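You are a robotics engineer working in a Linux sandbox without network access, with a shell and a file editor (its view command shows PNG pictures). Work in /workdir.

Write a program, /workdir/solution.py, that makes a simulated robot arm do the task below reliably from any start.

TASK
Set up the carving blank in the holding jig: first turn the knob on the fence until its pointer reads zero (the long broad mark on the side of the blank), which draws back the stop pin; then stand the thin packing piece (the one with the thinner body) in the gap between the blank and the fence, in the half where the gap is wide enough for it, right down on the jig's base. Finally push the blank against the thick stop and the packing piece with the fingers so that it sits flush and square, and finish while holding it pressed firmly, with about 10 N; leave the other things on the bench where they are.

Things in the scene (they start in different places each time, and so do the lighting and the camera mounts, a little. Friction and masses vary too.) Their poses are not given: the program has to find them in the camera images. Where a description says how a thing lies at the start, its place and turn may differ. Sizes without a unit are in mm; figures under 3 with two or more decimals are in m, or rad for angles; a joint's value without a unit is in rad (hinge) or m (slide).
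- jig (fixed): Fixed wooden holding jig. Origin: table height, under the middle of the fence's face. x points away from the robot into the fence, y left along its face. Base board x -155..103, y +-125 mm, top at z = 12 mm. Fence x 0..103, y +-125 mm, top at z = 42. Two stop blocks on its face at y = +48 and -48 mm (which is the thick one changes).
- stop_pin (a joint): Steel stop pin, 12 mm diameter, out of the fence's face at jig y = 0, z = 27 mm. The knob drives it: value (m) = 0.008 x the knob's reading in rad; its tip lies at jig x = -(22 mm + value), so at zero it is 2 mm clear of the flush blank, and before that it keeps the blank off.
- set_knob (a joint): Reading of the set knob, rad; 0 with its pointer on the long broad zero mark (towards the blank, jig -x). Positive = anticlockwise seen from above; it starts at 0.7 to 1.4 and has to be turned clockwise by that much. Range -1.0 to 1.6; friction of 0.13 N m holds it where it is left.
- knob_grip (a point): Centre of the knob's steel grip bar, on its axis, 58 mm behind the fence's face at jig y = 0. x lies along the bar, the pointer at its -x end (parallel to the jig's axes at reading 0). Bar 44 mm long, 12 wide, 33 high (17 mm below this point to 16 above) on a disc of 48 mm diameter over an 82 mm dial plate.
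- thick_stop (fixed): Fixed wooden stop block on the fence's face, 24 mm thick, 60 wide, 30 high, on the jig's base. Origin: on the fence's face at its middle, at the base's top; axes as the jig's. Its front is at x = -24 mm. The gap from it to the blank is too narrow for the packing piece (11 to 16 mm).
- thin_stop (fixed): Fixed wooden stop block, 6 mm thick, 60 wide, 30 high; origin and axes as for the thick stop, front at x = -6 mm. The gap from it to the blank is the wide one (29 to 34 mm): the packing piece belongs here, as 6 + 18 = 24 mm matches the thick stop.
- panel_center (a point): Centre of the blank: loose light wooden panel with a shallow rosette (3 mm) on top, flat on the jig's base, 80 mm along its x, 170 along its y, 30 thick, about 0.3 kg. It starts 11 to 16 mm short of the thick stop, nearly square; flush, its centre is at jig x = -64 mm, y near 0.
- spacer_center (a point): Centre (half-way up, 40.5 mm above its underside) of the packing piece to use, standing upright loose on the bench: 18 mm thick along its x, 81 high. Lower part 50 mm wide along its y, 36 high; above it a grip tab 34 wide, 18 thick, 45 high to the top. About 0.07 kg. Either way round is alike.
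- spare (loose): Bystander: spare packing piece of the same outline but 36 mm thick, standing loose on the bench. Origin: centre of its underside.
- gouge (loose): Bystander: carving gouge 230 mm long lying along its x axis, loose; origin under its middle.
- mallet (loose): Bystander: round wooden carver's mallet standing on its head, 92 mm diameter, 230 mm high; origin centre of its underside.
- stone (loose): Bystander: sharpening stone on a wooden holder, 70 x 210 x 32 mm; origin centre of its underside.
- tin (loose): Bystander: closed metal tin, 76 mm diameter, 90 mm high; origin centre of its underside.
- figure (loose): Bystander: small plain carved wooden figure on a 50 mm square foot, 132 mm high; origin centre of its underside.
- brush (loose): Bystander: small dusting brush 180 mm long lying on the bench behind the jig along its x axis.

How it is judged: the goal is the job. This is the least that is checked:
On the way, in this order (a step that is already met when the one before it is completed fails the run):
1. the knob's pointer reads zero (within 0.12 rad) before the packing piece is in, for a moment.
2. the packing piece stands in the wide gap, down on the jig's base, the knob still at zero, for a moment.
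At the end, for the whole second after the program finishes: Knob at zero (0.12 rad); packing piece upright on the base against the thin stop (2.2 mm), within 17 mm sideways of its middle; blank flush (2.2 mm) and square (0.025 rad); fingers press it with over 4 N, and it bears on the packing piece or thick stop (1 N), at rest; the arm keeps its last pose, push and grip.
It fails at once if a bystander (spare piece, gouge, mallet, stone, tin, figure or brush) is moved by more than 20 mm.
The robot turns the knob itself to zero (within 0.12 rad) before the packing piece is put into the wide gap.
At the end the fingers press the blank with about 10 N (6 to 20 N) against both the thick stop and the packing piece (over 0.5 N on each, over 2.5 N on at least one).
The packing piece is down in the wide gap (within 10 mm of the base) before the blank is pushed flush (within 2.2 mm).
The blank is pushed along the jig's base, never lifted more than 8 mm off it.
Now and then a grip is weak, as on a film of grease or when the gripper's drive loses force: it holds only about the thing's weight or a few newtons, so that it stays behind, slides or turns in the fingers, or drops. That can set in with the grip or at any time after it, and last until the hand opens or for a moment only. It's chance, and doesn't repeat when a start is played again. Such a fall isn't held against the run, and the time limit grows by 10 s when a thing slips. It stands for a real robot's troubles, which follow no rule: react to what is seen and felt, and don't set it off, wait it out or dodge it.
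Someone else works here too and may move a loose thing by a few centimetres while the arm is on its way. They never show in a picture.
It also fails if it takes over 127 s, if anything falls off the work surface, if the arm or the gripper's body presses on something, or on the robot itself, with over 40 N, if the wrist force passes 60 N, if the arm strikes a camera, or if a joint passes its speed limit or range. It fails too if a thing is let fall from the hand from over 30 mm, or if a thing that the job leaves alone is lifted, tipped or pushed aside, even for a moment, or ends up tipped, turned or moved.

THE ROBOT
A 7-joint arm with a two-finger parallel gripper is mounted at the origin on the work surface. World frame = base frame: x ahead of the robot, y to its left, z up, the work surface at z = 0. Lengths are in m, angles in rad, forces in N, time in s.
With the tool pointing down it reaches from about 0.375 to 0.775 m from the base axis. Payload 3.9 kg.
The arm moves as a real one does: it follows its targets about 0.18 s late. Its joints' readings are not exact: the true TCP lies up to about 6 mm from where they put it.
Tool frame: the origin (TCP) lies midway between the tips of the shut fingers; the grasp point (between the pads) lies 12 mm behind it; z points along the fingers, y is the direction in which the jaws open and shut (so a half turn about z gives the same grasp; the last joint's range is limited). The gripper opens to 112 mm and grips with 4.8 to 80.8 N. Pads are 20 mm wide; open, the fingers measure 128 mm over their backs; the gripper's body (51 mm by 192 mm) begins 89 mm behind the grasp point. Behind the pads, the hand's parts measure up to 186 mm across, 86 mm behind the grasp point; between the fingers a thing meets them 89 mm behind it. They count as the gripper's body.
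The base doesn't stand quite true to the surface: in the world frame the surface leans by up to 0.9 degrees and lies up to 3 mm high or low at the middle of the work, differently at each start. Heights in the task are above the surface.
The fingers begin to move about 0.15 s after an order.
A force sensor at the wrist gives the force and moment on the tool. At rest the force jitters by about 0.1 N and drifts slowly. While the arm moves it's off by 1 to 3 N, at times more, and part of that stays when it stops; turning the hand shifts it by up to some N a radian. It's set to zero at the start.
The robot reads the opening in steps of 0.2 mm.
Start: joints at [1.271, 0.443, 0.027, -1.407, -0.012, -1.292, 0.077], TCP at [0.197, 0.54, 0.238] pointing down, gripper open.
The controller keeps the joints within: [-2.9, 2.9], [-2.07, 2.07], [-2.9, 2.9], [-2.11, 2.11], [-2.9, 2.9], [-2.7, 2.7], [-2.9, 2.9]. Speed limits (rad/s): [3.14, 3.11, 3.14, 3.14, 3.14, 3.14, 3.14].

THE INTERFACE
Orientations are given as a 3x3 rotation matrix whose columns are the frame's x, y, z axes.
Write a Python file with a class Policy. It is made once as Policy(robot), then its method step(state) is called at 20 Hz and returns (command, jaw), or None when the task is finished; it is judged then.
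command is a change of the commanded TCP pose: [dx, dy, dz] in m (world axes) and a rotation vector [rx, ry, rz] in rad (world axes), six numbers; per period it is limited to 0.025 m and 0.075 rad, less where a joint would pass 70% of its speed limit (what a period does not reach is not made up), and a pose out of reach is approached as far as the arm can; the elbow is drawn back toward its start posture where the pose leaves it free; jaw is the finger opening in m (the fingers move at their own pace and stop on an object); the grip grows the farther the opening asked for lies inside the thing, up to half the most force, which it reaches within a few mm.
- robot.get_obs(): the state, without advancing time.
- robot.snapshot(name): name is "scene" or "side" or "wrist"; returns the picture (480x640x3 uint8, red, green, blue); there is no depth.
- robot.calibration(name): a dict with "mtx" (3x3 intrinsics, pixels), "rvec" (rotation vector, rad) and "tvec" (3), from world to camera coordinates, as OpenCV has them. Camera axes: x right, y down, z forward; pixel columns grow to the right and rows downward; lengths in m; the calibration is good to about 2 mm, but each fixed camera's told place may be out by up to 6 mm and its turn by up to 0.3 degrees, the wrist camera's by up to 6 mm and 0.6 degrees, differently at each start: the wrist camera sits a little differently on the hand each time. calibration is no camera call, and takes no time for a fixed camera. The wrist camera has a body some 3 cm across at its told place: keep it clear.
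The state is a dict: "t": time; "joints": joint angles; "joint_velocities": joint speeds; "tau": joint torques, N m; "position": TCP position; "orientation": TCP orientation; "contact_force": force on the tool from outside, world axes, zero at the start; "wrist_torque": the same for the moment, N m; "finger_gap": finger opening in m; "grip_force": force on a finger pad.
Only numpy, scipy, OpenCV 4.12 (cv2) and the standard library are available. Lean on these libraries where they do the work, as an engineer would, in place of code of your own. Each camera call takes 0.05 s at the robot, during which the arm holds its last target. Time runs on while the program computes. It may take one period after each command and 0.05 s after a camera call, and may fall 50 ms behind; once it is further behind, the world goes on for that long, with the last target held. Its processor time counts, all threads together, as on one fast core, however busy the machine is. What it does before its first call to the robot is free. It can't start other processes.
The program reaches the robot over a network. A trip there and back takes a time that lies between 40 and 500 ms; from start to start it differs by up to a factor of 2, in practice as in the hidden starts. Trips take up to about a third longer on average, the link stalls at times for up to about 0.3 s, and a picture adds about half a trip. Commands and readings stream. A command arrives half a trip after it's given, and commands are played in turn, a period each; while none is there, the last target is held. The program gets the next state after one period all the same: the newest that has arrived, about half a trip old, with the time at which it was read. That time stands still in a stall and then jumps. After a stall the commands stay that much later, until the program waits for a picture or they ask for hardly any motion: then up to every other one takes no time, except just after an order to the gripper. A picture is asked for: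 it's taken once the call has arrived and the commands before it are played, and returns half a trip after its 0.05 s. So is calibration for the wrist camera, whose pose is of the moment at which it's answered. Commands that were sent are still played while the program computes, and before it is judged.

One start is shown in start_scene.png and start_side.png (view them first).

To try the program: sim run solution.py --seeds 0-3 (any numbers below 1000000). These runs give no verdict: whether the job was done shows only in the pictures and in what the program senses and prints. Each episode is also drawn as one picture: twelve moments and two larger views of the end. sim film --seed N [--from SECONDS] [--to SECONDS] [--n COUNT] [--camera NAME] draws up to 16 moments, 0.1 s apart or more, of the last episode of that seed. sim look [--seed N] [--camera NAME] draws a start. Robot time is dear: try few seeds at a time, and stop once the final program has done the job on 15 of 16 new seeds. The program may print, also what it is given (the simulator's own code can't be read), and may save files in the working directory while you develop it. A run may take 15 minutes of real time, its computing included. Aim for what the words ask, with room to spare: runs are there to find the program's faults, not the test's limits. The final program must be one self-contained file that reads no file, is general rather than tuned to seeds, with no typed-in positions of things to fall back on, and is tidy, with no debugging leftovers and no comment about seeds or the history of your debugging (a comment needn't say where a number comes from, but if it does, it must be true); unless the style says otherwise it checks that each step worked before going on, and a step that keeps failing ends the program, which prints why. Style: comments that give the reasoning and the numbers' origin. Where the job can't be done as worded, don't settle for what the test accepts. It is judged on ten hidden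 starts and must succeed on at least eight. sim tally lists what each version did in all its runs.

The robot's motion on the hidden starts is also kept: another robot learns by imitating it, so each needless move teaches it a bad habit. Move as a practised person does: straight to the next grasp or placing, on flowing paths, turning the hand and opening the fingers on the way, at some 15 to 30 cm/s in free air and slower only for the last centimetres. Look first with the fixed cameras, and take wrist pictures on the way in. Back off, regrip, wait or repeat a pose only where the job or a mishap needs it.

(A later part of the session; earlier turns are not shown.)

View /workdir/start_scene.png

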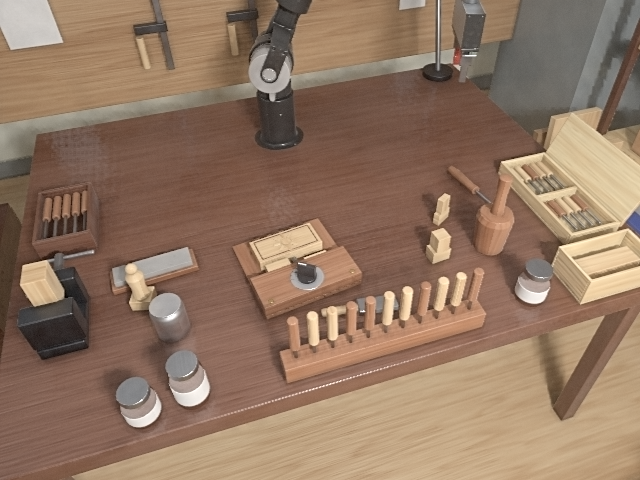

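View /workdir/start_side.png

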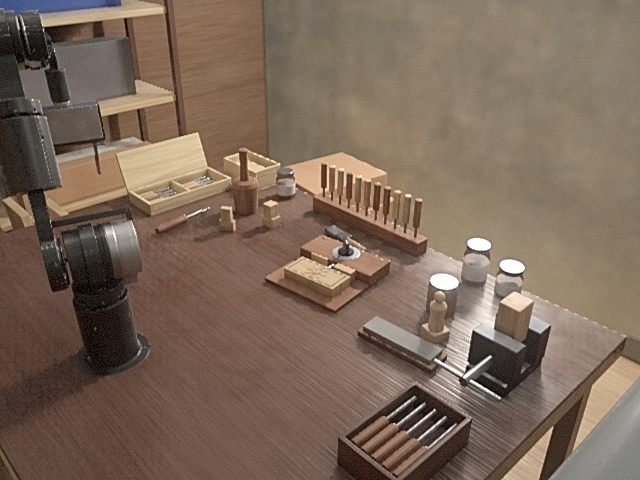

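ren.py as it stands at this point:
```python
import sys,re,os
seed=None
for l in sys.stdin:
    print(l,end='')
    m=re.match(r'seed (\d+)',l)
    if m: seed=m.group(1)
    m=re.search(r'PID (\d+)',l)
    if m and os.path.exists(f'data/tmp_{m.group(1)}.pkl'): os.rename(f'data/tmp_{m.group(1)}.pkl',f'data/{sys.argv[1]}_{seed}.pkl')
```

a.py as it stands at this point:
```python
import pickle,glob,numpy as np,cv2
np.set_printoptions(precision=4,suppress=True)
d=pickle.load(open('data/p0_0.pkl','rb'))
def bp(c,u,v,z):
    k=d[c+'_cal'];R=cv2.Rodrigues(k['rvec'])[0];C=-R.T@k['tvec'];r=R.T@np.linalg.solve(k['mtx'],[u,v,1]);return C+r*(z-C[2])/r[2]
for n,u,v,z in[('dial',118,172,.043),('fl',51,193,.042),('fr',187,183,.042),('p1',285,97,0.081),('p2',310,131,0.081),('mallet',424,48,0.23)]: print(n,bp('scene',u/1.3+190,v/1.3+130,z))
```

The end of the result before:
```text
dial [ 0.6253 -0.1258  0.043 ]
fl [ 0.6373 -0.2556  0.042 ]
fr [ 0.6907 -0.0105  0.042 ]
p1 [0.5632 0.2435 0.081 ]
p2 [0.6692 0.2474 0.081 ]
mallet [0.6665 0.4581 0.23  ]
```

```bash
cd /workdir; cat > probe1.py <<'E'
import numpy as np, pickle, os
from scipy.spatial.transform import Rotation as Ro
def down(y): return np.array([[np.cos(y),np.sin(y),0],[np.sin(y),-np.cos(y),0],[0,0,-1]])
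class Policy:
    def __init__(s, robot): s.r=robot; s.g=None; s.log=[]; s.pics=[]; s.jaw=.112
    def step(s, st):
        s.st=st
        if s.g is None: s.p=st['position'].copy(); s.R=st['orientation'].copy(); s.g=s.run()
        try: c=next(s.g)
        except StopIteration:
            pickle.dump((s.log,s.pics),open(f'data/tmp_{os.getpid()}.pkl','wb')); print('PID',os.getpid()); return None
        s.log.append((st,s.p.copy(),s.R.copy(),s.jaw)); return c,s.jaw
    def to(s,p,R):
        c=np.r_[p-s.p,Ro.from_matrix(R@s.R.T).as_rotvec()]; s.p=p;s.R=R; return c
    def move(s,p,y,v=.3):
        p=np.array(p);p0=s.p;R0=s.R;w=Ro.from_matrix(down(np.radians(y))@R0.T).as_rotvec()
        n=int(max(np.linalg.norm(p-p0)/v*1.5,np.linalg.norm(w)/1.3*1.5,.4)*20)+1
        for i in range(1,n+1):
            u=i/n;u=u*u*(3-2*u); yield s.to(p0+(p-p0)*u,Ro.from_rotvec(w*u).as_matrix()@R0)
    def wait(s,n):
        for i in range(n): yield np.zeros(6)
    def pic(s,n=8):
        yield from s.wait(n)
        im=s.r.snapshot('wrist'); st=s.r.get_obs(); cal=s.r.calibration('wrist'); s.pics.append((im,cal,st,s.r.get_obs()))
        print('pic',st['t'],np.round(st['position']-s.p,4))
    def run(s):
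        yield from s.pic(0)
        K=np.array([.6253,-.1258,0]);j=np.radians(-12.3);X=np.array([np.cos(j),np.sin(j),0]);Y=np.array([-X[1],X[0],0]);Z=np.array([0,0,1.]);O=K-.058*X
        yield from s.move(K+.14*Z,35); yield from s.pic()
        yield from s.move(K+.11*Z,-12.3); yield from s.pic()
        yield from s.move(O-.02*X+.05*Y+.16*Z,-102.3); yield from s.pic()
        s.jaw=.06
        yield from s.move(O-.02*X+.05*Y+.13*Z,77.7); yield from s.pic()
        yield from s.move([.563,.2435,.14],0); yield from s.pic()
        s.jaw=0
        yield from s.move(O-.14*X+.13*Z,-12.3); yield from s.pic()
        yield from s.move(O-.146*X+.04*Z,-12.3,.15); yield from s.pic()
        while s.st['contact_force'][2]<6 and s.p[2]>-.005: yield s.to(s.p-.0004*Z,s.R)
        yield from s.wait(15)
        yield from s.move(s.p+.016*Z,-12.3)
        yield from s.wait(5)
        for i in range(100):
            if s.st['contact_force']@X<-7: break
            yield s.to(s.p+.0005*X,s.R)
        yield from s.wait(20); yield from s.pic()
E
sim run probe1.py --seeds 0 | python3 ren.py p1; cat > a.py <<'E'
import pickle,numpy as np,cv2
np.set_printoptions(precision=4,suppress=True,linewidth=200)
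log,pics=pickle.load(open('data/p1_0.pkl','rb'))
L=[p[0] for p in pics]
def grid(L,n): return np.vstack([np.hstack(L[i:i+n]) for i in range(0,len(L),n)])[...,::-1]
cv2.imwrite('v.png',grid(L[:9],3))
for st,p,R,j in log[-175::2]: print(round(st['t'],2),p,(st['position']-p)*1000,st['contact_force'].round(1),st['finger_gap'],round(st['grip_force'],1))
E
python3 a.py
```

View /workdir/v.png

```text
seed 0: stopped at 29.45 s: the force at the wrist passed 60 N (29.45 s)
  peaks (forces smoothed over 0.04 s; joint_speed as a share of its limit): {'wrist_N': 60.27, 'joint_speed': 0.52}
  printed:
    pic 0.3667 [ 0. -0. -0.]
    pic 5.725 [ 0.001   0.0004 -0.0009]
    pic 8.1083 [0.0003 0.0013 0.0006]
    pic 11.2333 [-0.      0.001   0.0004]
    pic 16.2583 [-0.      0.0003  0.0008]
    pic 19.2333 [-0.0003  0.0016  0.0004]
    pic 22.475 [-0.0002 -0.0006  0.0008]
    pic 24.8083 [0.0003 0.0003 0.0008]
seed 0 drawn, picture: /workdir/pics/film_19_0.png
1 run
Traceback (most recent call last):
  File "/workdir/a.py", line 3, in <module>
    log,pics=pickle.load(open('data/p1_0.pkl','rb'))
                         ~~~~^^^^^^^^^^^^^^^^^^^^^^
FileNotFoundError: [Errno 2] No such file or directory: 'data/p1_0.pkl'
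```

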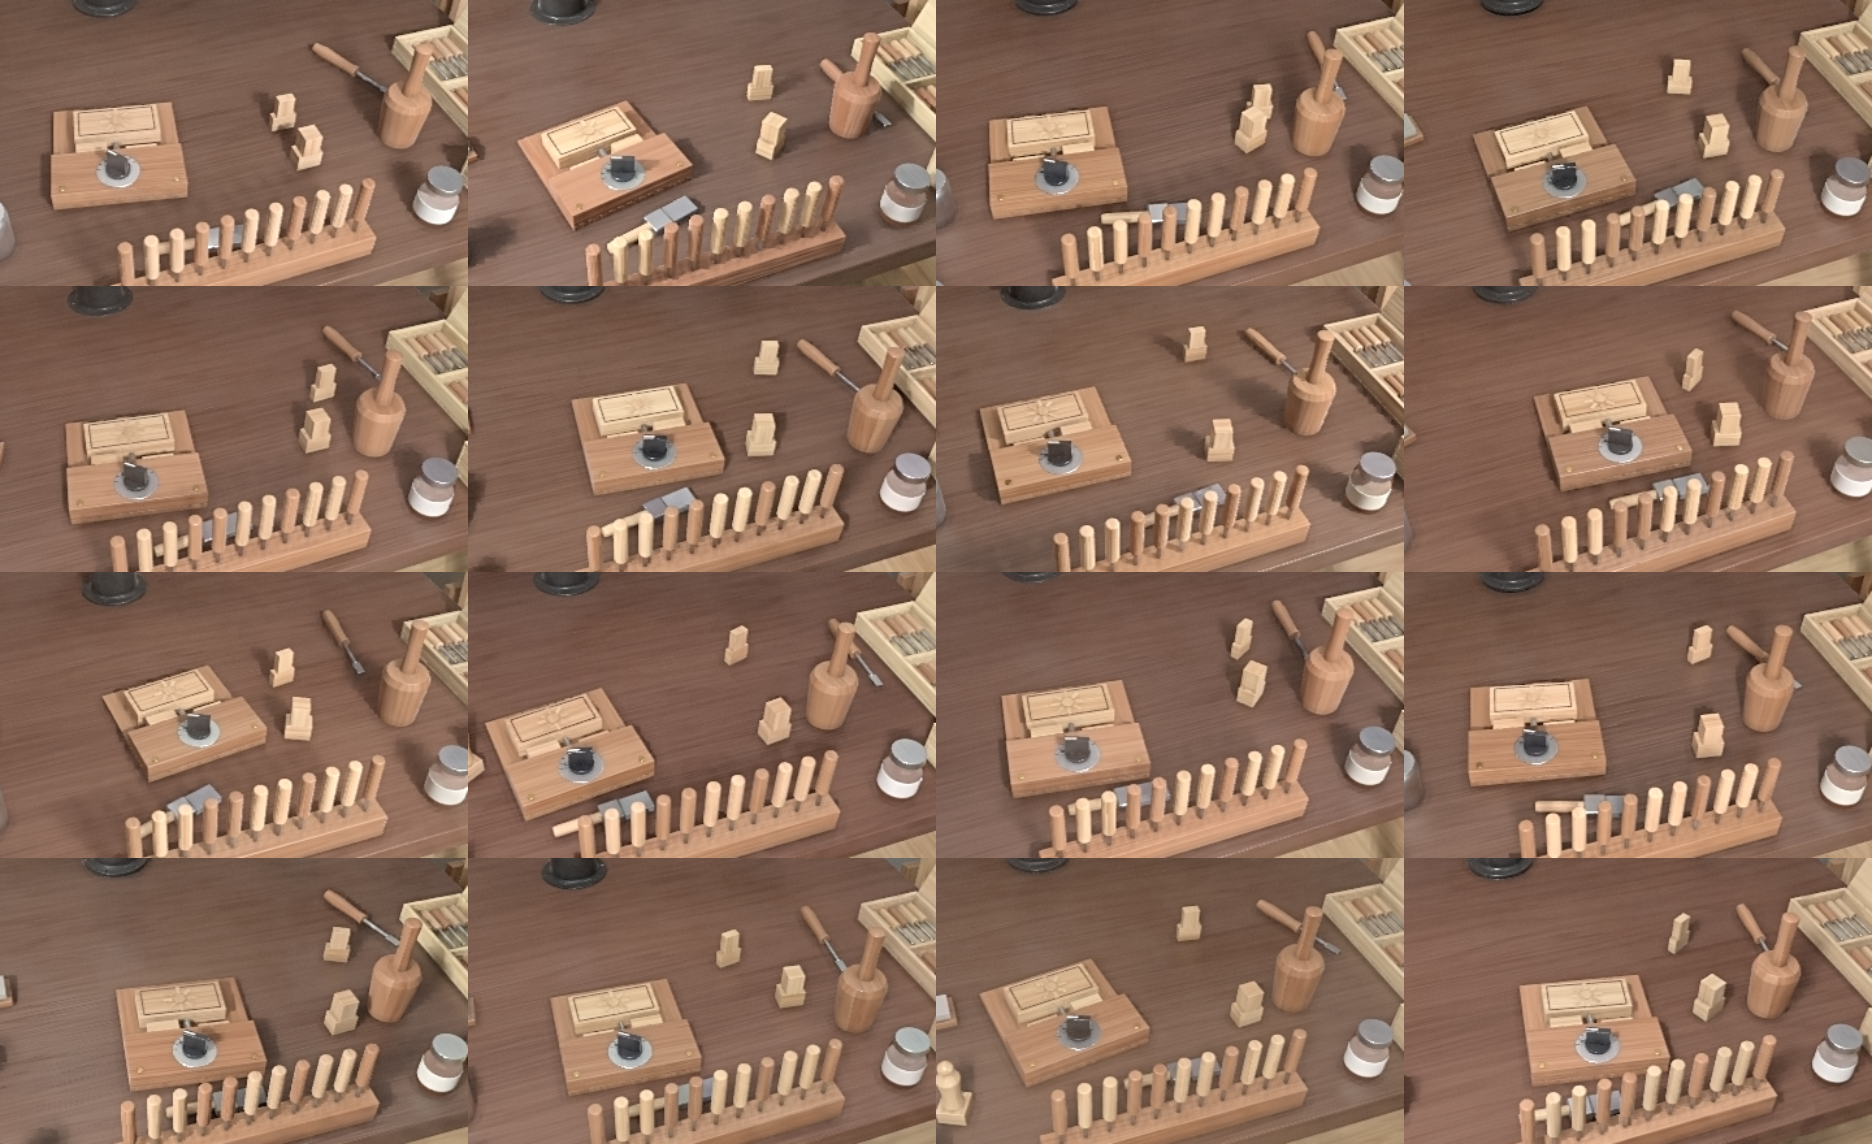

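View /workdir/pics/film_19_0.png

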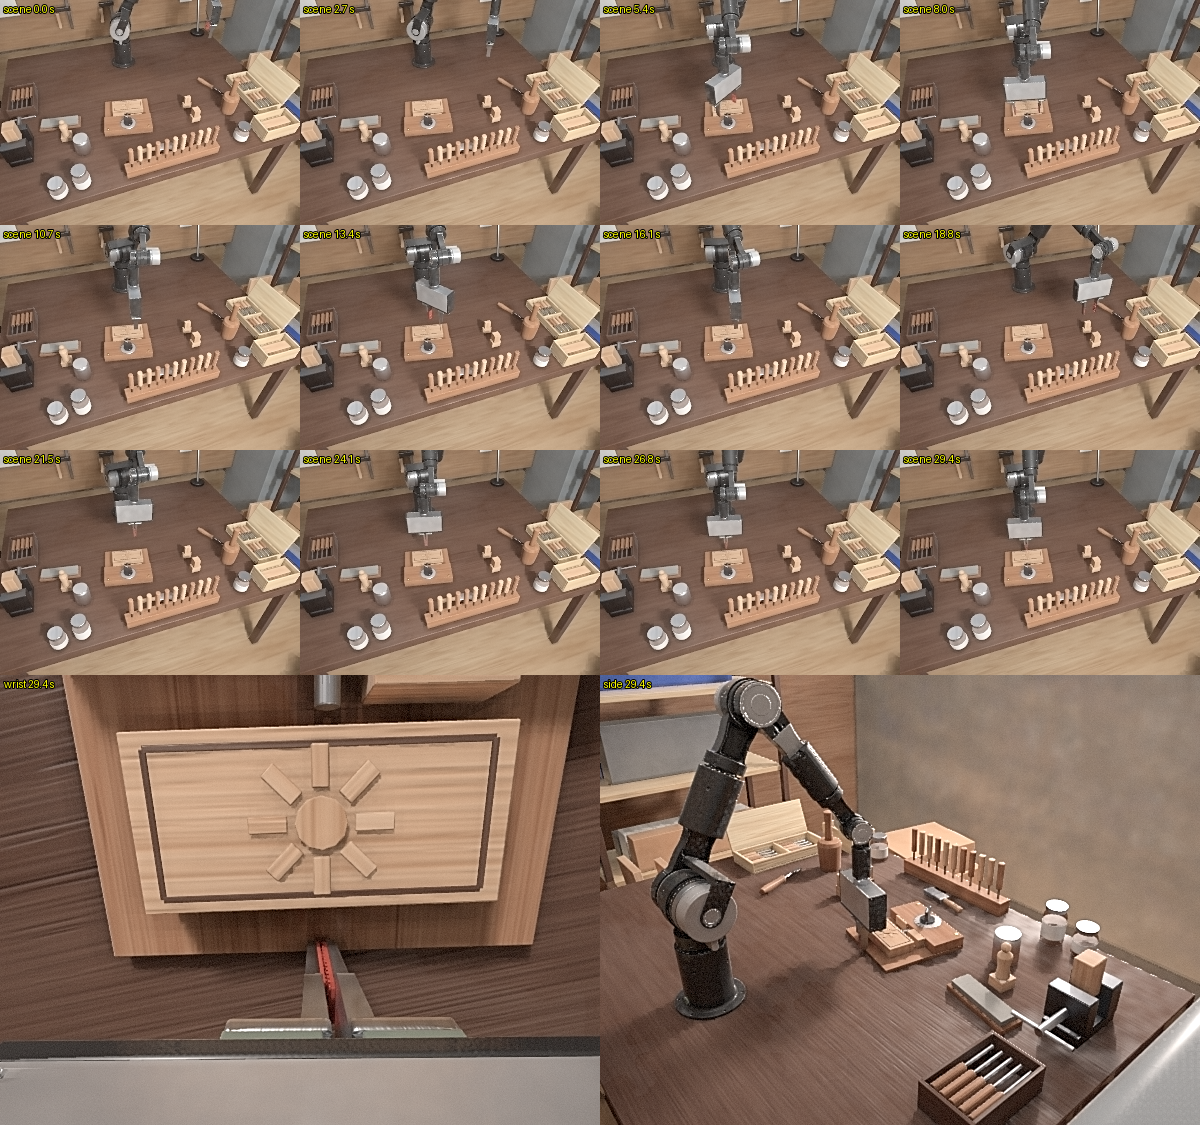

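```bash
cd /workdir; python3 - <<'E'
s=open('probe1.py').read()
i=s.index("        yield from s.move(O-.146*X+.04*Z")
s=s[:i]+'''        yield from s.move(O-.146*X+.026*Z,-12.3,.15); yield from s.pic()
        print('PID',os.getpid()); s.save()
        yield from s.move(O-.135*X+.026*Z,-12.3,.15)
        f0=s.st['contact_force']
        for i in range(300):
            if (s.st['contact_force']-f0)@X<-5: break
            yield s.to(s.p+.00015*X,s.R)
        yield from s.wait(20); s.save()
        for i in range(20): yield s.to(s.p-.00005*X,s.R)
        yield from s.wait(20); yield from s.pic()
    def save(s): pickle.dump((s.log,s.pics),open(f'data/tmp_{os.getpid()}.pkl','wb'))
'''
open('probe1.py','w').write(s)
E
sim run probe1.py --seeds 0 | python3 ren.py p1; sed -i 's/log\[-175::2\]/log[-175::3]/' a.py; python3 a.py
```

View /workdir/v.png

```text
seed 0: ran (41.88 s)
  peaks (forces smoothed over 0.04 s; joint_speed as a share of its limit): {'wrist_N': 23.68, 'joint_speed': 0.52}
  printed:
    pic 0.3667 [ 0. -0. -0.]
    pic 5.725 [ 0.001   0.0004 -0.0009]
    pic 8.1083 [0.0003 0.0013 0.0006]
    pic 11.2333 [-0.      0.001   0.0004]
    pic 16.2583 [-0.      0.0003  0.0008]
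    pic 19.2333 [-0.0003  0.0016  0.0004]
    pic 22.475 [-0.0002 -0.0006  0.0008]
    pic 24.8833 [0.0003 0.0003 0.0008]
    PID 4514
    pic 40.0667 [-0.0021  0.0006 -0.0003]
    PID 4514
seed 0 drawn, picture: /workdir/pics/film_20_0.png
1 run
30.73 [ 0.4517 -0.0879  0.026 ] [-2.1029  0.8093  0.6295] [ 1.1 -1.3  0.2] 0.000496 0.0
30.89 [ 0.4521 -0.088   0.026 ] [-2.0706  0.8065  0.625 ] [ 1.  -1.3  0.3] 0.000496 0.0
31.03 [ 0.4526 -0.0881  0.026 ] [-2.0832  0.7935  0.6277] [ 0.9 -1.3  0.1] 0.000496 0.0
31.18 [ 0.453  -0.0882  0.026 ] [-2.0885  0.8068  0.6308] [ 1.  -1.3  0.2] 0.000496 0.0
31.33 [ 0.4534 -0.0883  0.026 ] [-2.1057  0.7911  0.6315] [ 1.2 -1.2  0.3] 0.000496 0.0
31.45 [ 0.4539 -0.0884  0.026 ] [-2.1841  0.835   0.6209] [ 1.2 -1.3  0.3] 0.000496 0.0
31.62 [ 0.4543 -0.0885  0.026 ] [-2.1247  0.8079  0.637 ] [ 1.1 -1.4  0.2] 0.000496 0.0
31.78 [ 0.4548 -0.0886  0.026 ] [-2.0837  0.8163  0.6379] [ 1.1 -1.2  0.1] 0.000496 0.0
31.82 [ 0.4552 -0.0887  0.026 ] [-2.3945  0.8777  0.6376] [ 1.3 -1.2  0.3] 0.000496 0.0
32.09 [ 0.4556 -0.0888  0.026 ] [-2.0387  0.7981  0.637 ] [ 1.2 -1.2  0. ] 0.000496 0.0
32.2 [ 0.4561 -0.0889  0.026 ] [-2.2023  0.8327  0.6217] [ 1.2 -1.3  0.2] 0.000496 0.0
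32.33 [ 0.4565 -0.089   0.026 ] [-2.2724  0.8361  0.6323] [ 0.8 -1.1  0.3] 0.000496 0.2
32.55 [ 0.457  -0.0891  0.026 ] [-2.2018  0.8172  0.6119] [ 0.5 -1.2  0.5] 0.000496 0.3
32.68 [ 0.4574 -0.0892  0.026 ] [-2.177   0.8382  0.6023] [ 0.4 -1.2  0.7] 0.000496 0.3
32.84 [ 0.4578 -0.0893  0.026 ] [-2.1039  0.8053  0.6091] [ 0.5 -1.1  0.5] 0.000496 0.3
32.98 [ 0.4583 -0.0894  0.026 ] [-2.1544  0.8153  0.6227] [ 0.4 -1.1  0.5] 0.000496 0.3
33.12 [ 0.4587 -0.0895  0.026 ] [-2.1675  0.8159  0.6091] [ 0.5 -1.   0.6] 0.000496 0.3
33.26 [ 0.4592 -0.0896  0.026 ] [-2.1836  0.8241  0.6274] [ 0.6 -1.1  0.4] 0.000496 0.3
33.44 [ 0.4596 -0.0897  0.026 ] [-2.0645  0.7889  0.6325] [ 0.6 -1.   0.4] 0.000496 0.3
33.54 [ 0.46   -0.0898  0.026 ] [-2.1842  0.8182  0.6537] [ 0.4 -1.1  0.3] 0.000496 0.3
33.72 [ 0.4605 -0.0899  0.026 ] [-2.152   0.8143  0.6109] [ 0.7 -1.   0.3] 0.000496 0.3
33.88 [ 0.4609 -0.09    0.026 ] [-2.0661  0.7896  0.6394] [ 0.5 -1.2  0.3] 0.000496 0.3
34.02 [ 0.4614 -0.0901  0.026 ] [-2.1517  0.8063  0.6213] [ 0.3 -1.1  0.5] 0.000496 0.3
34.17 [ 0.4618 -0.0901  0.026 ] [-2.1231  0.8142  0.6278] [ 0.4 -1.1  0.6] 0.000496 0.3
34.3 [ 0.4622 -0.0902  0.026 ] [-2.1901  0.8271  0.6236] [ 0.5 -1.2  0.3] 0.000496 0.3
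34.48 [ 0.4627 -0.0903  0.026 ] [-2.0745  0.8382  0.6341] [ 0.6 -1.1  0.4] 0.000496 0.3
34.62 [ 0.4631 -0.0904  0.026 ] [-2.0976  0.8227  0.6293] [ 0.4 -1.1  0.5] 0.000496 0.3
34.78 [ 0.4636 -0.0905  0.026 ] [-2.0732  0.7913  0.6393] [ 0.7 -1.1  0.5] 0.000496 0.3
34.94 [ 0.464  -0.0906  0.026 ] [-2.0468  0.7929  0.6407] [ 0.6 -1.1  0.3] 0.000496 0.3
35.08 [ 0.4644 -0.0907  0.026 ] [-2.1098  0.8084  0.6402] [ 0.5 -1.2  0.5] 0.000496 0.3
35.2 [ 0.4649 -0.0908  0.026 ] [-2.1788  0.8407  0.6313] [ 0.4 -1.   0.5] 0.000496 0.3
35.39 [ 0.4653 -0.0909  0.026 ] [-2.0481  0.808   0.6428] [ 0.5 -1.1  0.4] 0.000496 0.3
35.54 [ 0.4657 -0.091   0.026 ] [-2.0848  0.7965  0.6325] [ 0.5 -1.3  0.6] 0.000496 0.3
35.62 [ 0.4662 -0.0911  0.026 ] [-2.2515  0.8407  0.639 ] [ 0.6 -1.3  0.7] 0.000496 0.3
35.83 [ 0.4666 -0.0912  0.026 ] [-2.5992  0.9216  0.6065] [-1.3 -0.4  2.6] 0.000496 1.3
35.99 [ 0.4671 -0.0913  0.026 ] [-2.9692  0.9952  0.5992] [-3.3  0.1  4.6] 0.000496 2.2
36.14 [ 0.4672 -0.0913  0.026 ] [-3.1051  1.0064  0.5745] [-4.5  0.5  5.5] 0.000496 3.0
36.23 [ 0.4672 -0.0913  0.026 ] [-3.0867  1.0036  0.545 ] [-5.2  0.8  7. ] 0.000496 3.4
36.42 [ 0.4672 -0.0913  0.026 ] [-3.0813  1.      0.5229] [-6.6  1.   7. ] 0.000496 3.9
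36.56 [ 0.4672 -0.0913  0.026 ] [-3.0911  0.9746  0.4889] [-7.2  1.5  9. ] 0.000496 4.5
36.73 [ 0.4672 -0.0913  0.026 ] [-3.0597  0.9762  0.4874] [-8.5  2.2 10.5] 0.000496 5.1
36.89 [ 0.4672 -0.0913  0.026 ] [-3.0781  0.9763  0.4062] [-9.3  2.1 10.6] 0.000496 5.5
37.04 [ 0.4672 -0.0913  0.026 ] [-3.0716  0.951   0.3557] [-9.5  1.9  9.9] 0.000496 5.6
37.19 [ 0.4671 -0.0913  0.026 ] [-2.9311  0.9097  0.3059] [-9.4  2.1 11.1] 0.000496 5.6
37.32 [ 0.4669 -0.0913  0.026 ] [-2.8034  0.8735  0.2496] [-10.2   2.3  11.7] 0.000496 6.0
37.47 [ 0.4668 -0.0912  0.026 ] [-2.6182  0.858   0.2224] [-10.1   2.5  11.7] 0.000496 5.9
37.64 [ 0.4666 -0.0912  0.026 ] [-2.464   0.7903  0.179 ] [-10.4   2.2  12.1] 0.000496 6.1
37.77 [ 0.4665 -0.0912  0.026 ] [-2.3173  0.7554  0.1424] [-10.5   2.1  11. ] 0.000496 6.0
37.93 [ 0.4663 -0.0911  0.026 ] [-2.1675  0.7112  0.111 ] [-11.8   2.5  14. ] 0.000496 6.8
38.08 [ 0.4662 -0.0911  0.026 ] [-2.065   0.6983  0.075 ] [-11.8   2.5  13.4] 0.000496 6.8
38.23 [ 0.4662 -0.0911  0.026 ] [-2.0415  0.6976  0.0458] [-11.6   2.2  12.2] 0.000496 6.6
38.39 [ 0.4662 -0.0911  0.026 ] [-2.0551  0.6929  0.0213] [-12.6   2.6  14.6] 0.000496 7.3
38.52 [ 0.4662 -0.0911  0.026 ] [-2.0418  0.693  -0.0178] [-12.8   2.3  13.2] 0.000496 7.3
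38.69 [ 0.4662 -0.0911  0.026 ] [-2.0683  0.6593 -0.0338] [-12.8   2.6  14.9] 0.000496 7.4
38.83 [ 0.4662 -0.0911  0.026 ] [-2.0242  0.6875 -0.0706] [-13.1   2.6  13.9] 0.000496 7.5
38.98 [ 0.4662 -0.0911  0.026 ] [-2.038   0.6557 -0.0812] [-13.1   2.8  15.3] 0.000496 7.5
39.14 [ 0.4662 -0.0911  0.026 ] [-2.0257  0.672  -0.1443] [-13.6   2.9  14.8] 0.000496 7.8
39.27 [ 0.4662 -0.0911  0.026 ] [-2.0381  0.6634 -0.1539] [-13.4   2.9  15.6] 0.000496 7.7
39.44 [ 0.4662 -0.0911  0.026 ] [-2.0306  0.6542 -0.1963] [-13.8   2.8  15. ] 0.000496 7.9
```

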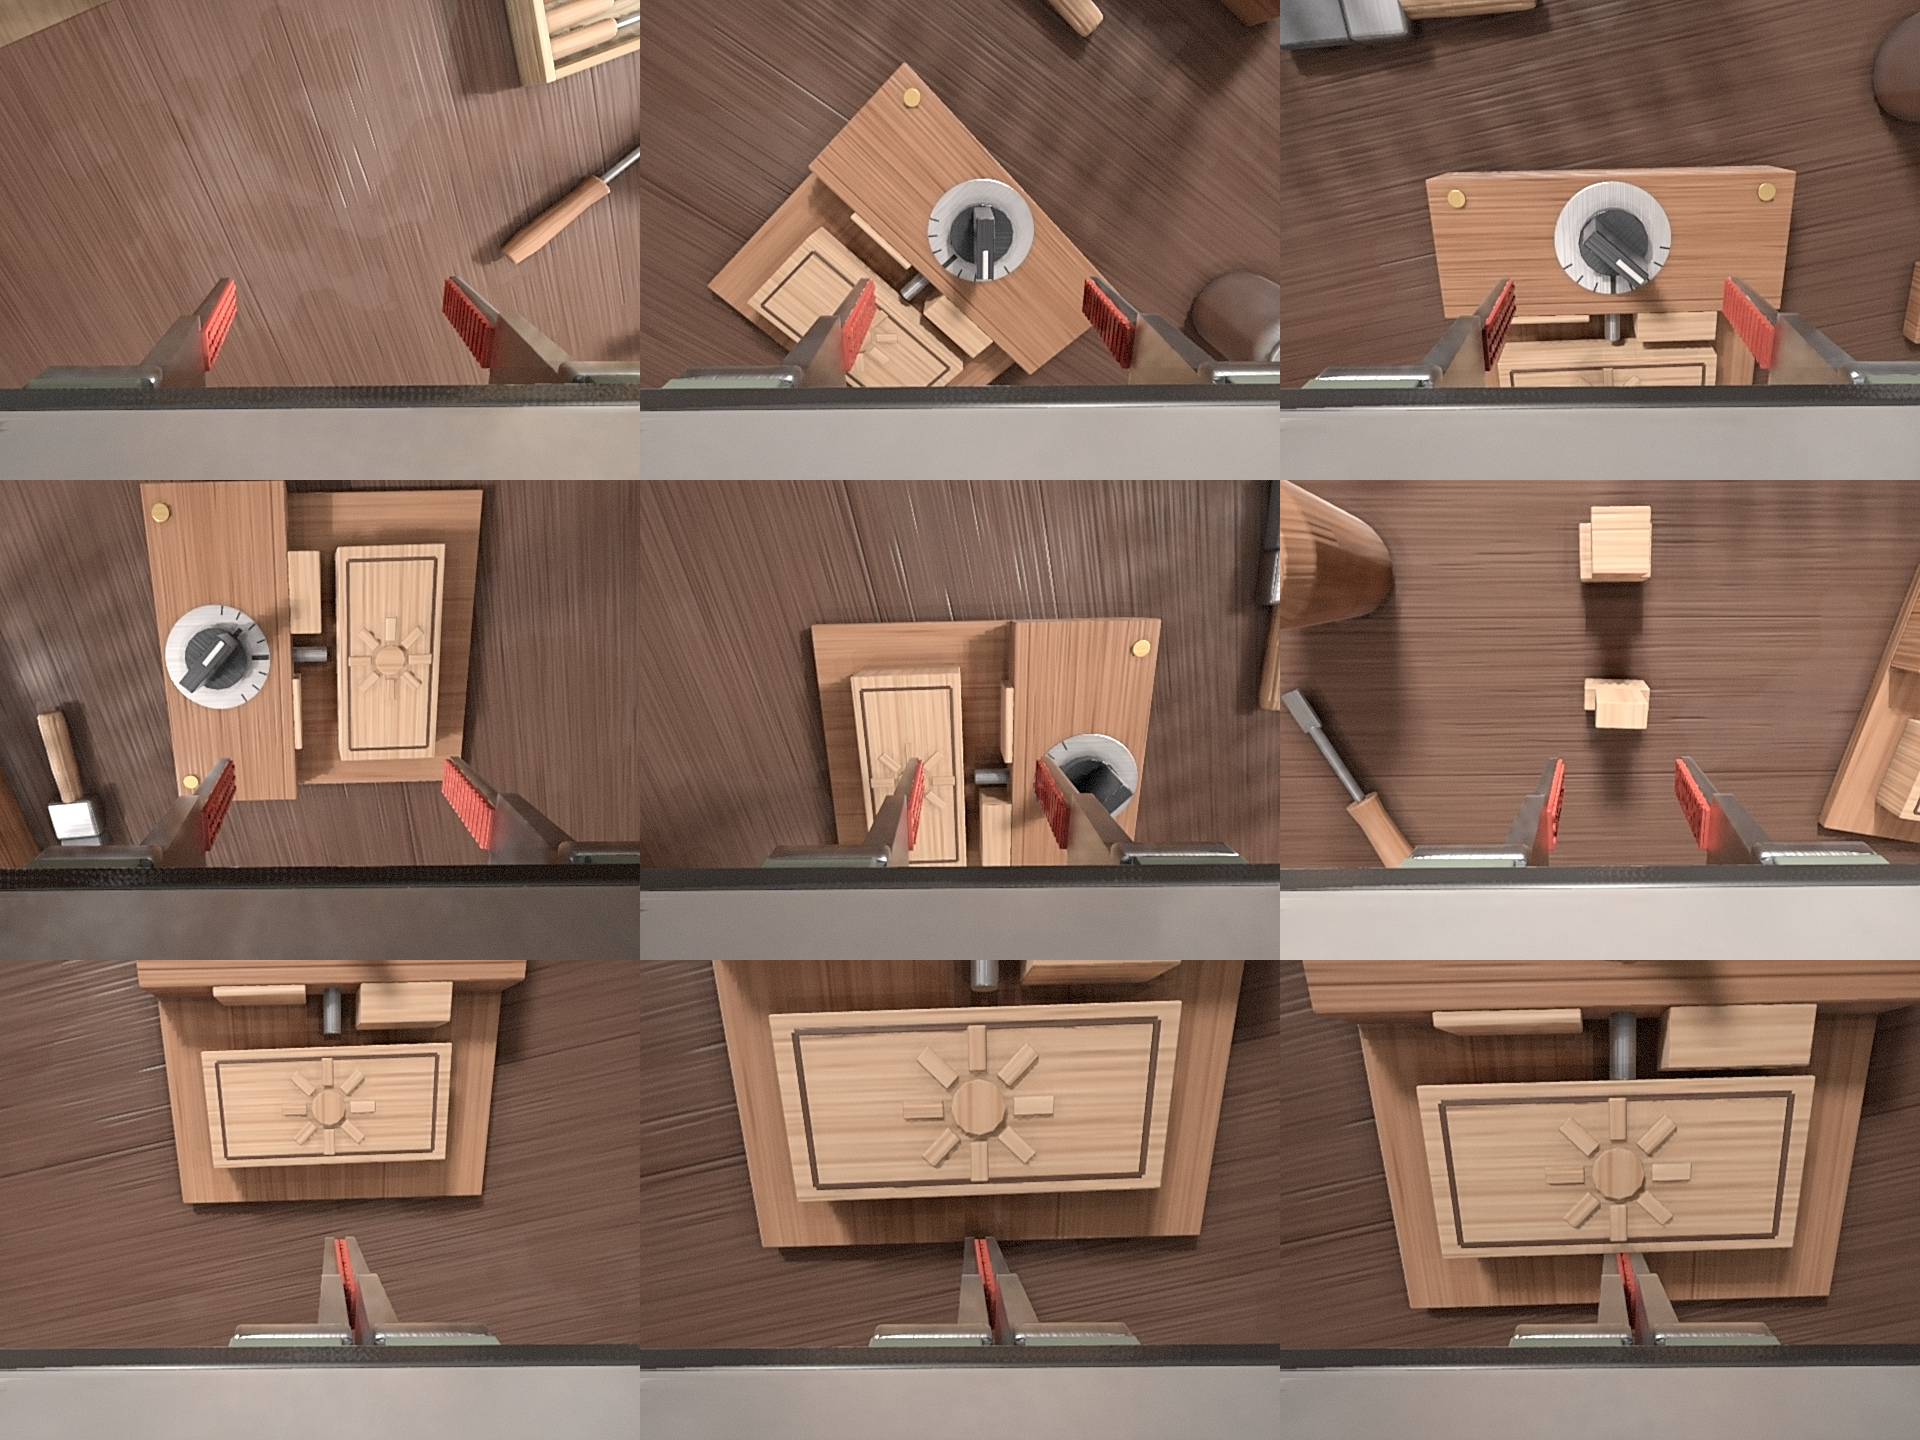

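```bash
cd /workdir; python3 -c "import matplotlib" ; cat > a.py <<'E'
import pickle,numpy as np,cv2
np.set_printoptions(precision=2,suppress=True,linewidth=200)
log,pics=pickle.load(open('data/p1_0.pkl','rb'))
for k,(st,p,R,j) in enumerate(log):
    t=st['t']
    if 4<t<6.8 or 23.5<t<27.2: print(k,round(t,2),p*1000,(st['position']-p)*1000,st['contact_force'].round(1),round(st['finger_gap'],4))
for im,cal,a,b in pics: print(a['t'],b['t'],(b['position']-a['position'])*1000)
for st,p,R,j in log[-95::5]: print(round(st['t'],2),st['joints']*1000,st['tau'],st['contact_force'])
print(pics[-1][2]['contact_force'],pics[-1][3]['contact_force'],pics[-1][3]['position']*1000-log[-1][1]*1000)
E
python3 a.py
```

```text
66 4.02 [595.   -78.77 146.91] [-73.61 109.32  20.91] [0.2 0.4 0.4] 0.1121
67 4.07 [599.24 -85.35 145.94] [-71.09 105.11  20.36] [ 0.7 -0.6  1. ] 0.1121
68 4.12 [603.2  -91.5  145.04] [-67.3   99.1   19.56] [ 0.6 -1.1 -0.3] 0.1121
69 4.18 [606.87 -97.19 144.2 ] [-63.48  92.91  18.68] [ 0.9 -1.2 -0. ] 0.1121
70 4.23 [ 610.23 -102.41  143.44] [-60.62  88.26  18.07] [ 0.8 -1.1  0.3] 0.1121
71 4.3 [ 613.29 -107.16  142.74] [-55.98  80.66  16.97] [ 0.9 -0.5  0.3] 0.1121
72 4.34 [ 616.02 -111.4   142.12] [-54.07  77.62  16.56] [ 0.3 -0.6 -0.5] 0.1121
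73 4.38 [ 618.42 -115.13  141.57] [-52.77  75.7   16.29] [0.1 0.4 0.1] 0.1121
74 4.42 [ 620.48 -118.32  141.1 ] [-49.42  70.65  15.58] [ 0.1 -0.3 -0.2] 0.1121
75 4.48 [ 622.19 -120.97  140.71] [-44.99  64.13  14.55] [ 0.6  0.1 -0.4] 0.1121
76 4.53 [ 623.54 -123.06  140.4 ] [-42.13  59.97  13.83] [ 1.   0.3 -0.4] 0.1121
77 4.58 [ 624.51 -124.57  140.18] [-38.26  54.34  12.92] [ 0.8 -0.2 -0.4] 0.1121
78 4.63 [ 625.1  -125.49  140.05] [-33.5   47.1   11.82] [ 1.2 -0.1 -0.2] 0.1121
79 4.67 [ 625.3 -125.8  140. ] [-30.14  41.67  11.05] [ 0.8 -1.  -0.2] 0.1121
80 4.7 [ 625.3 -125.8  140. ] [-28.09  38.38  10.6 ] [ 0.4 -1.   0.2] 0.1121
81 4.75 [ 625.3 -125.8  140. ] [-24.07  32.31   9.6 ] [ 0.4 -1.3  0.6] 0.1121
82 4.84 [ 625.3 -125.8  140. ] [-16.84  23.34   7.16] [ 0.8 -0.5  0. ] 0.1121
83 4.89 [ 625.3 -125.8  140. ] [-13.47  19.17   5.7 ] [ 1.  -0.5  0.1] 0.1121
84 4.93 [ 625.3 -125.8  140. ] [-11.03  15.89   4.56] [1.3 0.2 0.1] 0.1121
85 4.97 [ 625.3 -125.8  140. ] [-8.85 12.92  3.59] [ 0.9 -0.7 -0.3] 0.1121
86 5.05 [ 625.3 -125.8  140. ] [-5.55  8.22  2.26] [ 0.8 -0.6 -0.1] 0.1121
87 5.1 [ 625.3 -125.8  140. ] [-3.83  5.73  1.62] [ 0.5 -0.4 -0.5] 0.1121
88 5.14 [ 625.3  -125.8   139.78] [-2.66  4.02  1.46] [ 0.3 -0.7 -0.8] 0.1121
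89 6.11 [ 625.3  -125.8   139.16] [0.18 0.34 1.02] [ 0.7 -0.3  0.1] 0.1121
90 6.19 [ 625.3  -125.8   138.18] [0.11 0.36 2.28] [ 0.7 -0.3 -0.2] 0.1121
91 6.25 [ 625.3  -125.8   136.88] [0.05 0.35 3.68] [ 0.7 -0.2 -0.1] 0.1121
92 6.3 [ 625.3  -125.8   135.31] [0.02 0.36 5.29] [ 0.7 -0.3 -0.1] 0.1121
93 6.35 [ 625.3  -125.8   133.52] [-0.02  0.36  7.11] [ 0.8 -0.2  0. ] 0.1121
94 6.39 [ 625.3  -125.8   131.55] [-0.05  0.36  9.07] [ 0.8 -0.4 -0.1] 0.1121
95 6.44 [ 625.3  -125.8   129.44] [-0.07  0.38 11.19] [ 0.7 -0.1 -0.1] 0.1121
96 6.47 [ 625.3  -125.8   127.24] [-0.07  0.36 13.4 ] [0.7 0.  0.1] 0.1121
97 6.53 [ 625.3 -125.8  125. ] [-0.09  0.38 15.66] [ 0.7 -0.3 -0.2] 0.1121
98 6.58 [ 625.3  -125.8   122.76] [-0.18  0.48 17.78] [ 0.8 -0.3  0.1] 0.1121
99 6.63 [ 625.3  -125.8   120.56] [-0.33  0.54 19.85] [ 0.7 -0.1  0.1] 0.1121
100 6.66 [ 625.3  -125.8   118.45] [-0.43  0.55 21.88] [ 1.1 -0.2  0. ] 0.1121
101 6.71 [ 625.3  -125.8   116.48] [-0.3   0.49 23.72] [ 0.9 -0.2  0.1] 0.1121
102 6.79 [ 625.3  -125.8   114.69] [ 0.36 -0.04 25.35] [ 1.   0.3 -0.3] 0.1121
340 23.54 [427.14 -82.6   46.62] [ 5.88 -1.17 78.57] [ 1.5 -0.9  0.9] 0.0005
341 23.59 [426.82 -82.52  40.88] [ 5.96 -1.63 79.99] [ 2.  -1.2  1.2] 0.0005
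342 23.64 [426.54 -82.46  35.88] [ 5.8  -1.61 79.4 ] [ 0.9 -1.1  0.3] 0.0005
343 23.7 [426.31 -82.41  31.76] [ 5.34 -1.27 75.94] [ 0.4 -1.1  0.5] 0.0005
344 23.75 [426.13 -82.37  28.65] [ 4.97 -1.14 72.23] [ 0.8 -0.9  0.4] 0.0005
345 23.81 [426.02 -82.35  26.69] [ 4.54 -1.07 66.04] [ 1.8 -1.1  0.1] 0.0005
346 23.86 [425.98 -82.34  26.  ] [ 4.16 -1.   59.63] [ 1.5 -1.   0.3] 0.0005
347 23.91 [425.98 -82.34  26.  ] [ 3.75 -0.89 52.43] [ 1.6 -1.7  0.2] 0.0005
348 23.96 [425.98 -82.34  26.  ] [ 3.29 -0.8  45.26] [ 2.  -1.3  0.1] 0.0005
349 24.02 [425.98 -82.34  26.  ] [ 2.74 -0.65 37.11] [ 0.8 -0.8 -0.4] 0.0005
350 24.06 [425.98 -82.34  26.  ] [ 2.33 -0.59 31.66] [ 0.9 -1.  -0.6] 0.0005
351 24.06 [425.98 -82.34  26.  ] [ 2.33 -0.59 31.66] [ 0.9 -1.  -0.6] 0.0005
352 24.06 [425.98 -82.34  26.  ] [ 2.33 -0.59 31.66] [ 0.9 -1.  -0.6] 0.0005
353 24.06 [425.98 -82.34  26.  ] [ 2.33 -0.59 31.66] [ 0.9 -1.  -0.6] 0.0005
354 24.06 [425.98 -82.34  26.  ] [ 2.33 -0.59 31.66] [ 0.9 -1.  -0.6] 0.0005
355 24.28 [426.35 -82.42  26.  ] [0.35 0.05 8.84] [ 1.6 -1.  -0. ] 0.0005
356 25.26 [427.34 -82.64  26.  ] [-1.15  0.67  0.63] [ 1.  -1.1  0.1] 0.0005
357 25.34 [428.77 -82.95  26.  ] [-2.57  0.97  0.64] [ 1.  -1.1  0.3] 0.0005
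358 25.39 [430.46 -83.32  26.  ] [-4.29  1.31  0.63] [ 1.  -1.2  0.2] 0.0005
359 25.44 [432.25 -83.71  26.  ] [-6.06  1.7   0.63] [ 1.  -1.2  0.2] 0.0005
360 25.49 [433.94 -84.08  26.  ] [-7.75  2.11  0.64] [ 1.2 -1.   0.2] 0.0005
361 25.54 [435.37 -84.39  26.  ] [-9.2   2.41  0.62] [ 1.  -1.2  0.3] 0.0005
362 25.57 [436.36 -84.6   26.  ] [-10.15   2.62   0.64] [ 1.  -1.1  0.3] 0.0005
363 25.65 [436.73 -84.69  26.  ] [-10.56   2.7    0.63] [ 1.1 -1.2  0.3] 0.0005
364 25.7 [436.88 -84.72  26.  ] [-10.71   2.73   0.59] [ 1.  -1.3  0.4] 0.0005
365 25.73 [437.02 -84.75  26.  ] [-10.92   2.76   0.5 ] [ 0.9 -1.   0.5] 0.0005
366 25.78 [437.17 -84.78  26.  ] [-11.22   2.59   0.31] [ 1.2 -0.9  0.3] 0.0005
367 25.84 [437.32 -84.81  26.  ] [-11.62   2.36  -0.11] [ 1.  -1.5  0.5] 0.0005
368 25.88 [437.46 -84.84  26.  ] [-11.53   2.35  -0.43] [ 0.5 -1.2  0.1] 0.0005
369 25.92 [437.61 -84.88  26.  ] [-10.61   2.26  -0.51] [ 0.6 -1.1 -0.1] 0.0005
370 25.97 [437.76 -84.91  26.  ] [-8.52  2.05 -0.36] [ 0.9 -1.3  0.4] 0.0005
371 26.01 [437.9  -84.94  26.  ] [-7.    1.9  -0.18] [ 0.9 -1.4  0.3] 0.0005
372 26.09 [438.05 -84.97  26.  ] [-4.3   1.55  0.04] [ 1.2 -1.5  0.3] 0.0005
373 26.13 [438.2 -85.   26. ] [-3.4   1.41  0.09] [ 1.3 -1.4 -0.2] 0.0005
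374 26.18 [438.34 -85.04  26.  ] [-2.81  1.33  0.12] [ 1.2 -1.3 -0.2] 0.0005
375 26.24 [438.49 -85.07  26.  ] [-2.2   1.23  0.19] [ 0.9 -1.4  0.2] 0.0005
376 26.29 [438.64 -85.1   26.  ] [-1.99  1.24  0.27] [ 1.1 -1.2 -0.2] 0.0005
377 26.33 [438.78 -85.13  26.  ] [-1.9   1.23  0.34] [ 1.1 -1.4  0. ] 0.0005
378 26.38 [438.93 -85.16  26.  ] [-1.76  1.25  0.4 ] [ 0.8 -1.6 -0.1] 0.0005
379 26.44 [439.08 -85.2   26.  ] [-1.67  1.22  0.48] [ 1.1 -1.4  0. ] 0.0005
380 26.48 [439.22 -85.23  26.  ] [-1.69  1.08  0.53] [ 0.9 -1.5  0. ] 0.0005
381 26.51 [439.37 -85.26  26.  ] [-1.68  1.03  0.56] [ 1.  -1.3  0. ] 0.0005
382 26.56 [439.51 -85.29  26.  ] [-1.68  0.97  0.58] [ 1.  -1.  -0.1] 0.0005
383 26.64 [439.66 -85.32  26.  ] [-1.55  0.85  0.61] [ 1.  -1.3 -0.1] 0.0005
384 26.65 [439.81 -85.36  26.  ] [-1.69  0.88  0.62] [ 1.  -1.4  0. ] 0.0005
385 26.69 [439.95 -85.39  26.  ] [-1.69  0.87  0.63] [ 1.  -1.2  0. ] 0.0005
386 26.79 [440.1  -85.42  26.  ] [-1.55  0.8   0.61] [ 0.8 -1.3 -0.1] 0.0005
387 26.83 [440.25 -85.45  26.  ] [-1.57  0.76  0.62] [ 0.9 -1.3  0.1] 0.0005
388 26.88 [440.39 -85.48  26.  ] [-1.58  0.74  0.62] [ 0.8 -1.3  0.1] 0.0005
389 26.92 [440.54 -85.52  26.  ] [-1.63  0.76  0.63] [ 1.  -1.3 -0.1] 0.0005
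390 26.92 [440.69 -85.55  26.  ] [-1.78  0.8   0.63] [ 1.  -1.3 -0.1] 0.0005
391 26.92 [440.83 -85.58  26.  ] [-1.92  0.83  0.63] [ 1.  -1.3 -0.1] 0.0005
392 26.92 [440.98 -85.61  26.  ] [-2.07  0.86  0.63] [ 1.  -1.3 -0.1] 0.0005
393 27.12 [441.13 -85.64  26.  ] [-1.6   0.73  0.62] [ 1.  -1.4 -0.1] 0.0005
394 27.16 [441.27 -85.68  26.  ] [-1.63  0.71  0.64] [ 1.  -1.4 -0. ] 0.0005
395 27.18 [441.42 -85.71  26.  ] [-1.74  0.74  0.64] [ 1.  -1.3  0.1] 0.0005
0.3667 0.7167 [-0.02  0.    0.01]
5.725 6.0583 [-0.79 -0.1   0.79]
8.1083 8.45 [-0.17 -0.9  -0.21]
11.2333 11.625 [-0.23 -0.6   0.17]
16.2583 16.6417 [ 0.24  0.03 -0.2 ]
19.2333 19.5583 [ 0.29 -0.56 -0.06]
22.475 22.8583 [ 0.31  0.97 -0.13]
24.8833 25.2083 [-0.08  0.04 -0.15]
40.0667 40.425 [ 0.01  0.01 -0.01]
34.73 [   -6.81   545.39  -136.72 -1926.27   112.93  -675.85     2.65] [ -9.99 -15.81   3.07  14.33  -2.43  -1.21   0.51] [ 0.53 -1.23  0.44]
34.99 [   -8.17   546.12  -135.21 -1924.47   111.74  -676.78     3.64] [-10.01 -15.82   3.06  14.35  -2.42  -1.16   0.54] [ 0.62 -1.09  0.32]
35.2 [   -9.27   546.71  -133.98 -1922.99   110.75  -677.51     4.51] [ -9.99 -15.87   3.01  14.36  -2.43  -1.15   0.46] [ 0.42 -1.01  0.48]
35.49 [  -10.85   547.53  -132.28 -1920.97   109.29  -678.54     5.67] [ -9.94 -15.85   3.1   14.39  -2.41  -1.13   0.53] [ 0.57 -1.28  0.39]
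35.7 [  -12.     548.07  -130.98 -1919.58   108.26  -679.61     6.54] [-10.02 -15.77   3.13  14.57  -2.44  -1.     0.48] [-0.21 -1.08  1.2 ]
35.99 [  -13.55   548.68  -129.21 -1918.08   106.88  -682.06     7.71] [-10.26 -14.98   3.29  15.96  -2.56   0.01   0.58] [-3.28  0.05  4.63]
36.18 [  -14.62   549.13  -128.03 -1917.08   105.93  -683.8      8.49] [-10.44 -14.51   3.38  16.67  -2.6    0.57   0.59] [-5.    0.51  6.  ]
36.48 [  -16.27   549.8   -126.16 -1915.58   104.41  -686.44     9.78] [-10.58 -14.23   3.41  17.47  -2.67   1.14   0.54] [-6.71  1.15  7.74]
36.73 [  -17.65   550.27  -124.53 -1914.28   103.13  -688.72    10.87] [-10.76 -13.82   3.59  17.93  -2.7    1.7    0.6 ] [-8.52  2.18 10.52]
36.99 [  -19.31   550.31  -122.44 -1914.2    101.36  -689.29    12.37] [-10.7  -14.88   3.56  17.87  -2.66   1.87   0.59] [-9.05  2.17 10.92]
37.25 [  -20.47   550.26  -120.85 -1914.18   100.01  -689.57    13.59] [-10.74 -16.22   3.71  17.16  -2.67   2.02   0.63] [-10.08   2.4   12.46]
37.47 [  -21.29   550.28  -119.76 -1914.22    99.11  -689.75    14.46] [-10.68 -17.08   3.69  16.65  -2.69   2.1    0.66] [-10.08   2.48  11.74]
37.73 [  -22.09   550.26  -118.7  -1914.24    98.06  -689.98    15.31] [-10.78 -18.99   3.85  15.32  -2.76   2.23   0.6 ] [-11.05   2.45  13.55]
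37.99 [  -22.85   550.27  -117.67 -1914.24    97.06  -690.12    16.23] [-10.62 -21.17   3.9   13.62  -2.66   2.56   0.66] [-10.98   2.18  11.52]
38.23 [  -23.44   550.31  -116.8  -1914.23    96.32  -690.2     16.96] [-10.57 -23.02   4.04  12.1   -2.68   2.76   0.61] [-11.61   2.2   12.17]
38.47 [  -24.03   550.29  -115.97 -1914.29    95.55  -690.37    17.62] [-10.76 -24.91   4.15  10.57  -2.73   2.88   0.58] [-13.11   2.82  15.79]
38.74 [  -24.77   550.29  -114.98 -1914.26    94.6   -690.54    18.44] [-10.7  -26.09   4.16   9.68  -2.74   3.08   0.58] [-13.37   2.83  15.8 ]
38.98 [  -25.42   550.26  -114.14 -1914.26    93.86  -690.71    19.11] [-10.61 -26.71   4.18   9.32  -2.71   3.21   0.6 ] [-13.12   2.77  15.31]
39.24 [  -26.09   550.28  -113.25 -1914.31    93.15  -690.83    19.81] [-10.68 -27.52   4.26   8.89  -2.7    3.36   0.62] [-13.71   2.87  15.71]
[-12.64   2.6   14.98] [-12.8    2.74  15.44] [-2.05  0.65 -0.32]
Traceback (most recent call last):
  File "<string>", line 1, in <module>
    import matplotlib
ModuleNotFoundError: No module named 'matplotlib'
```

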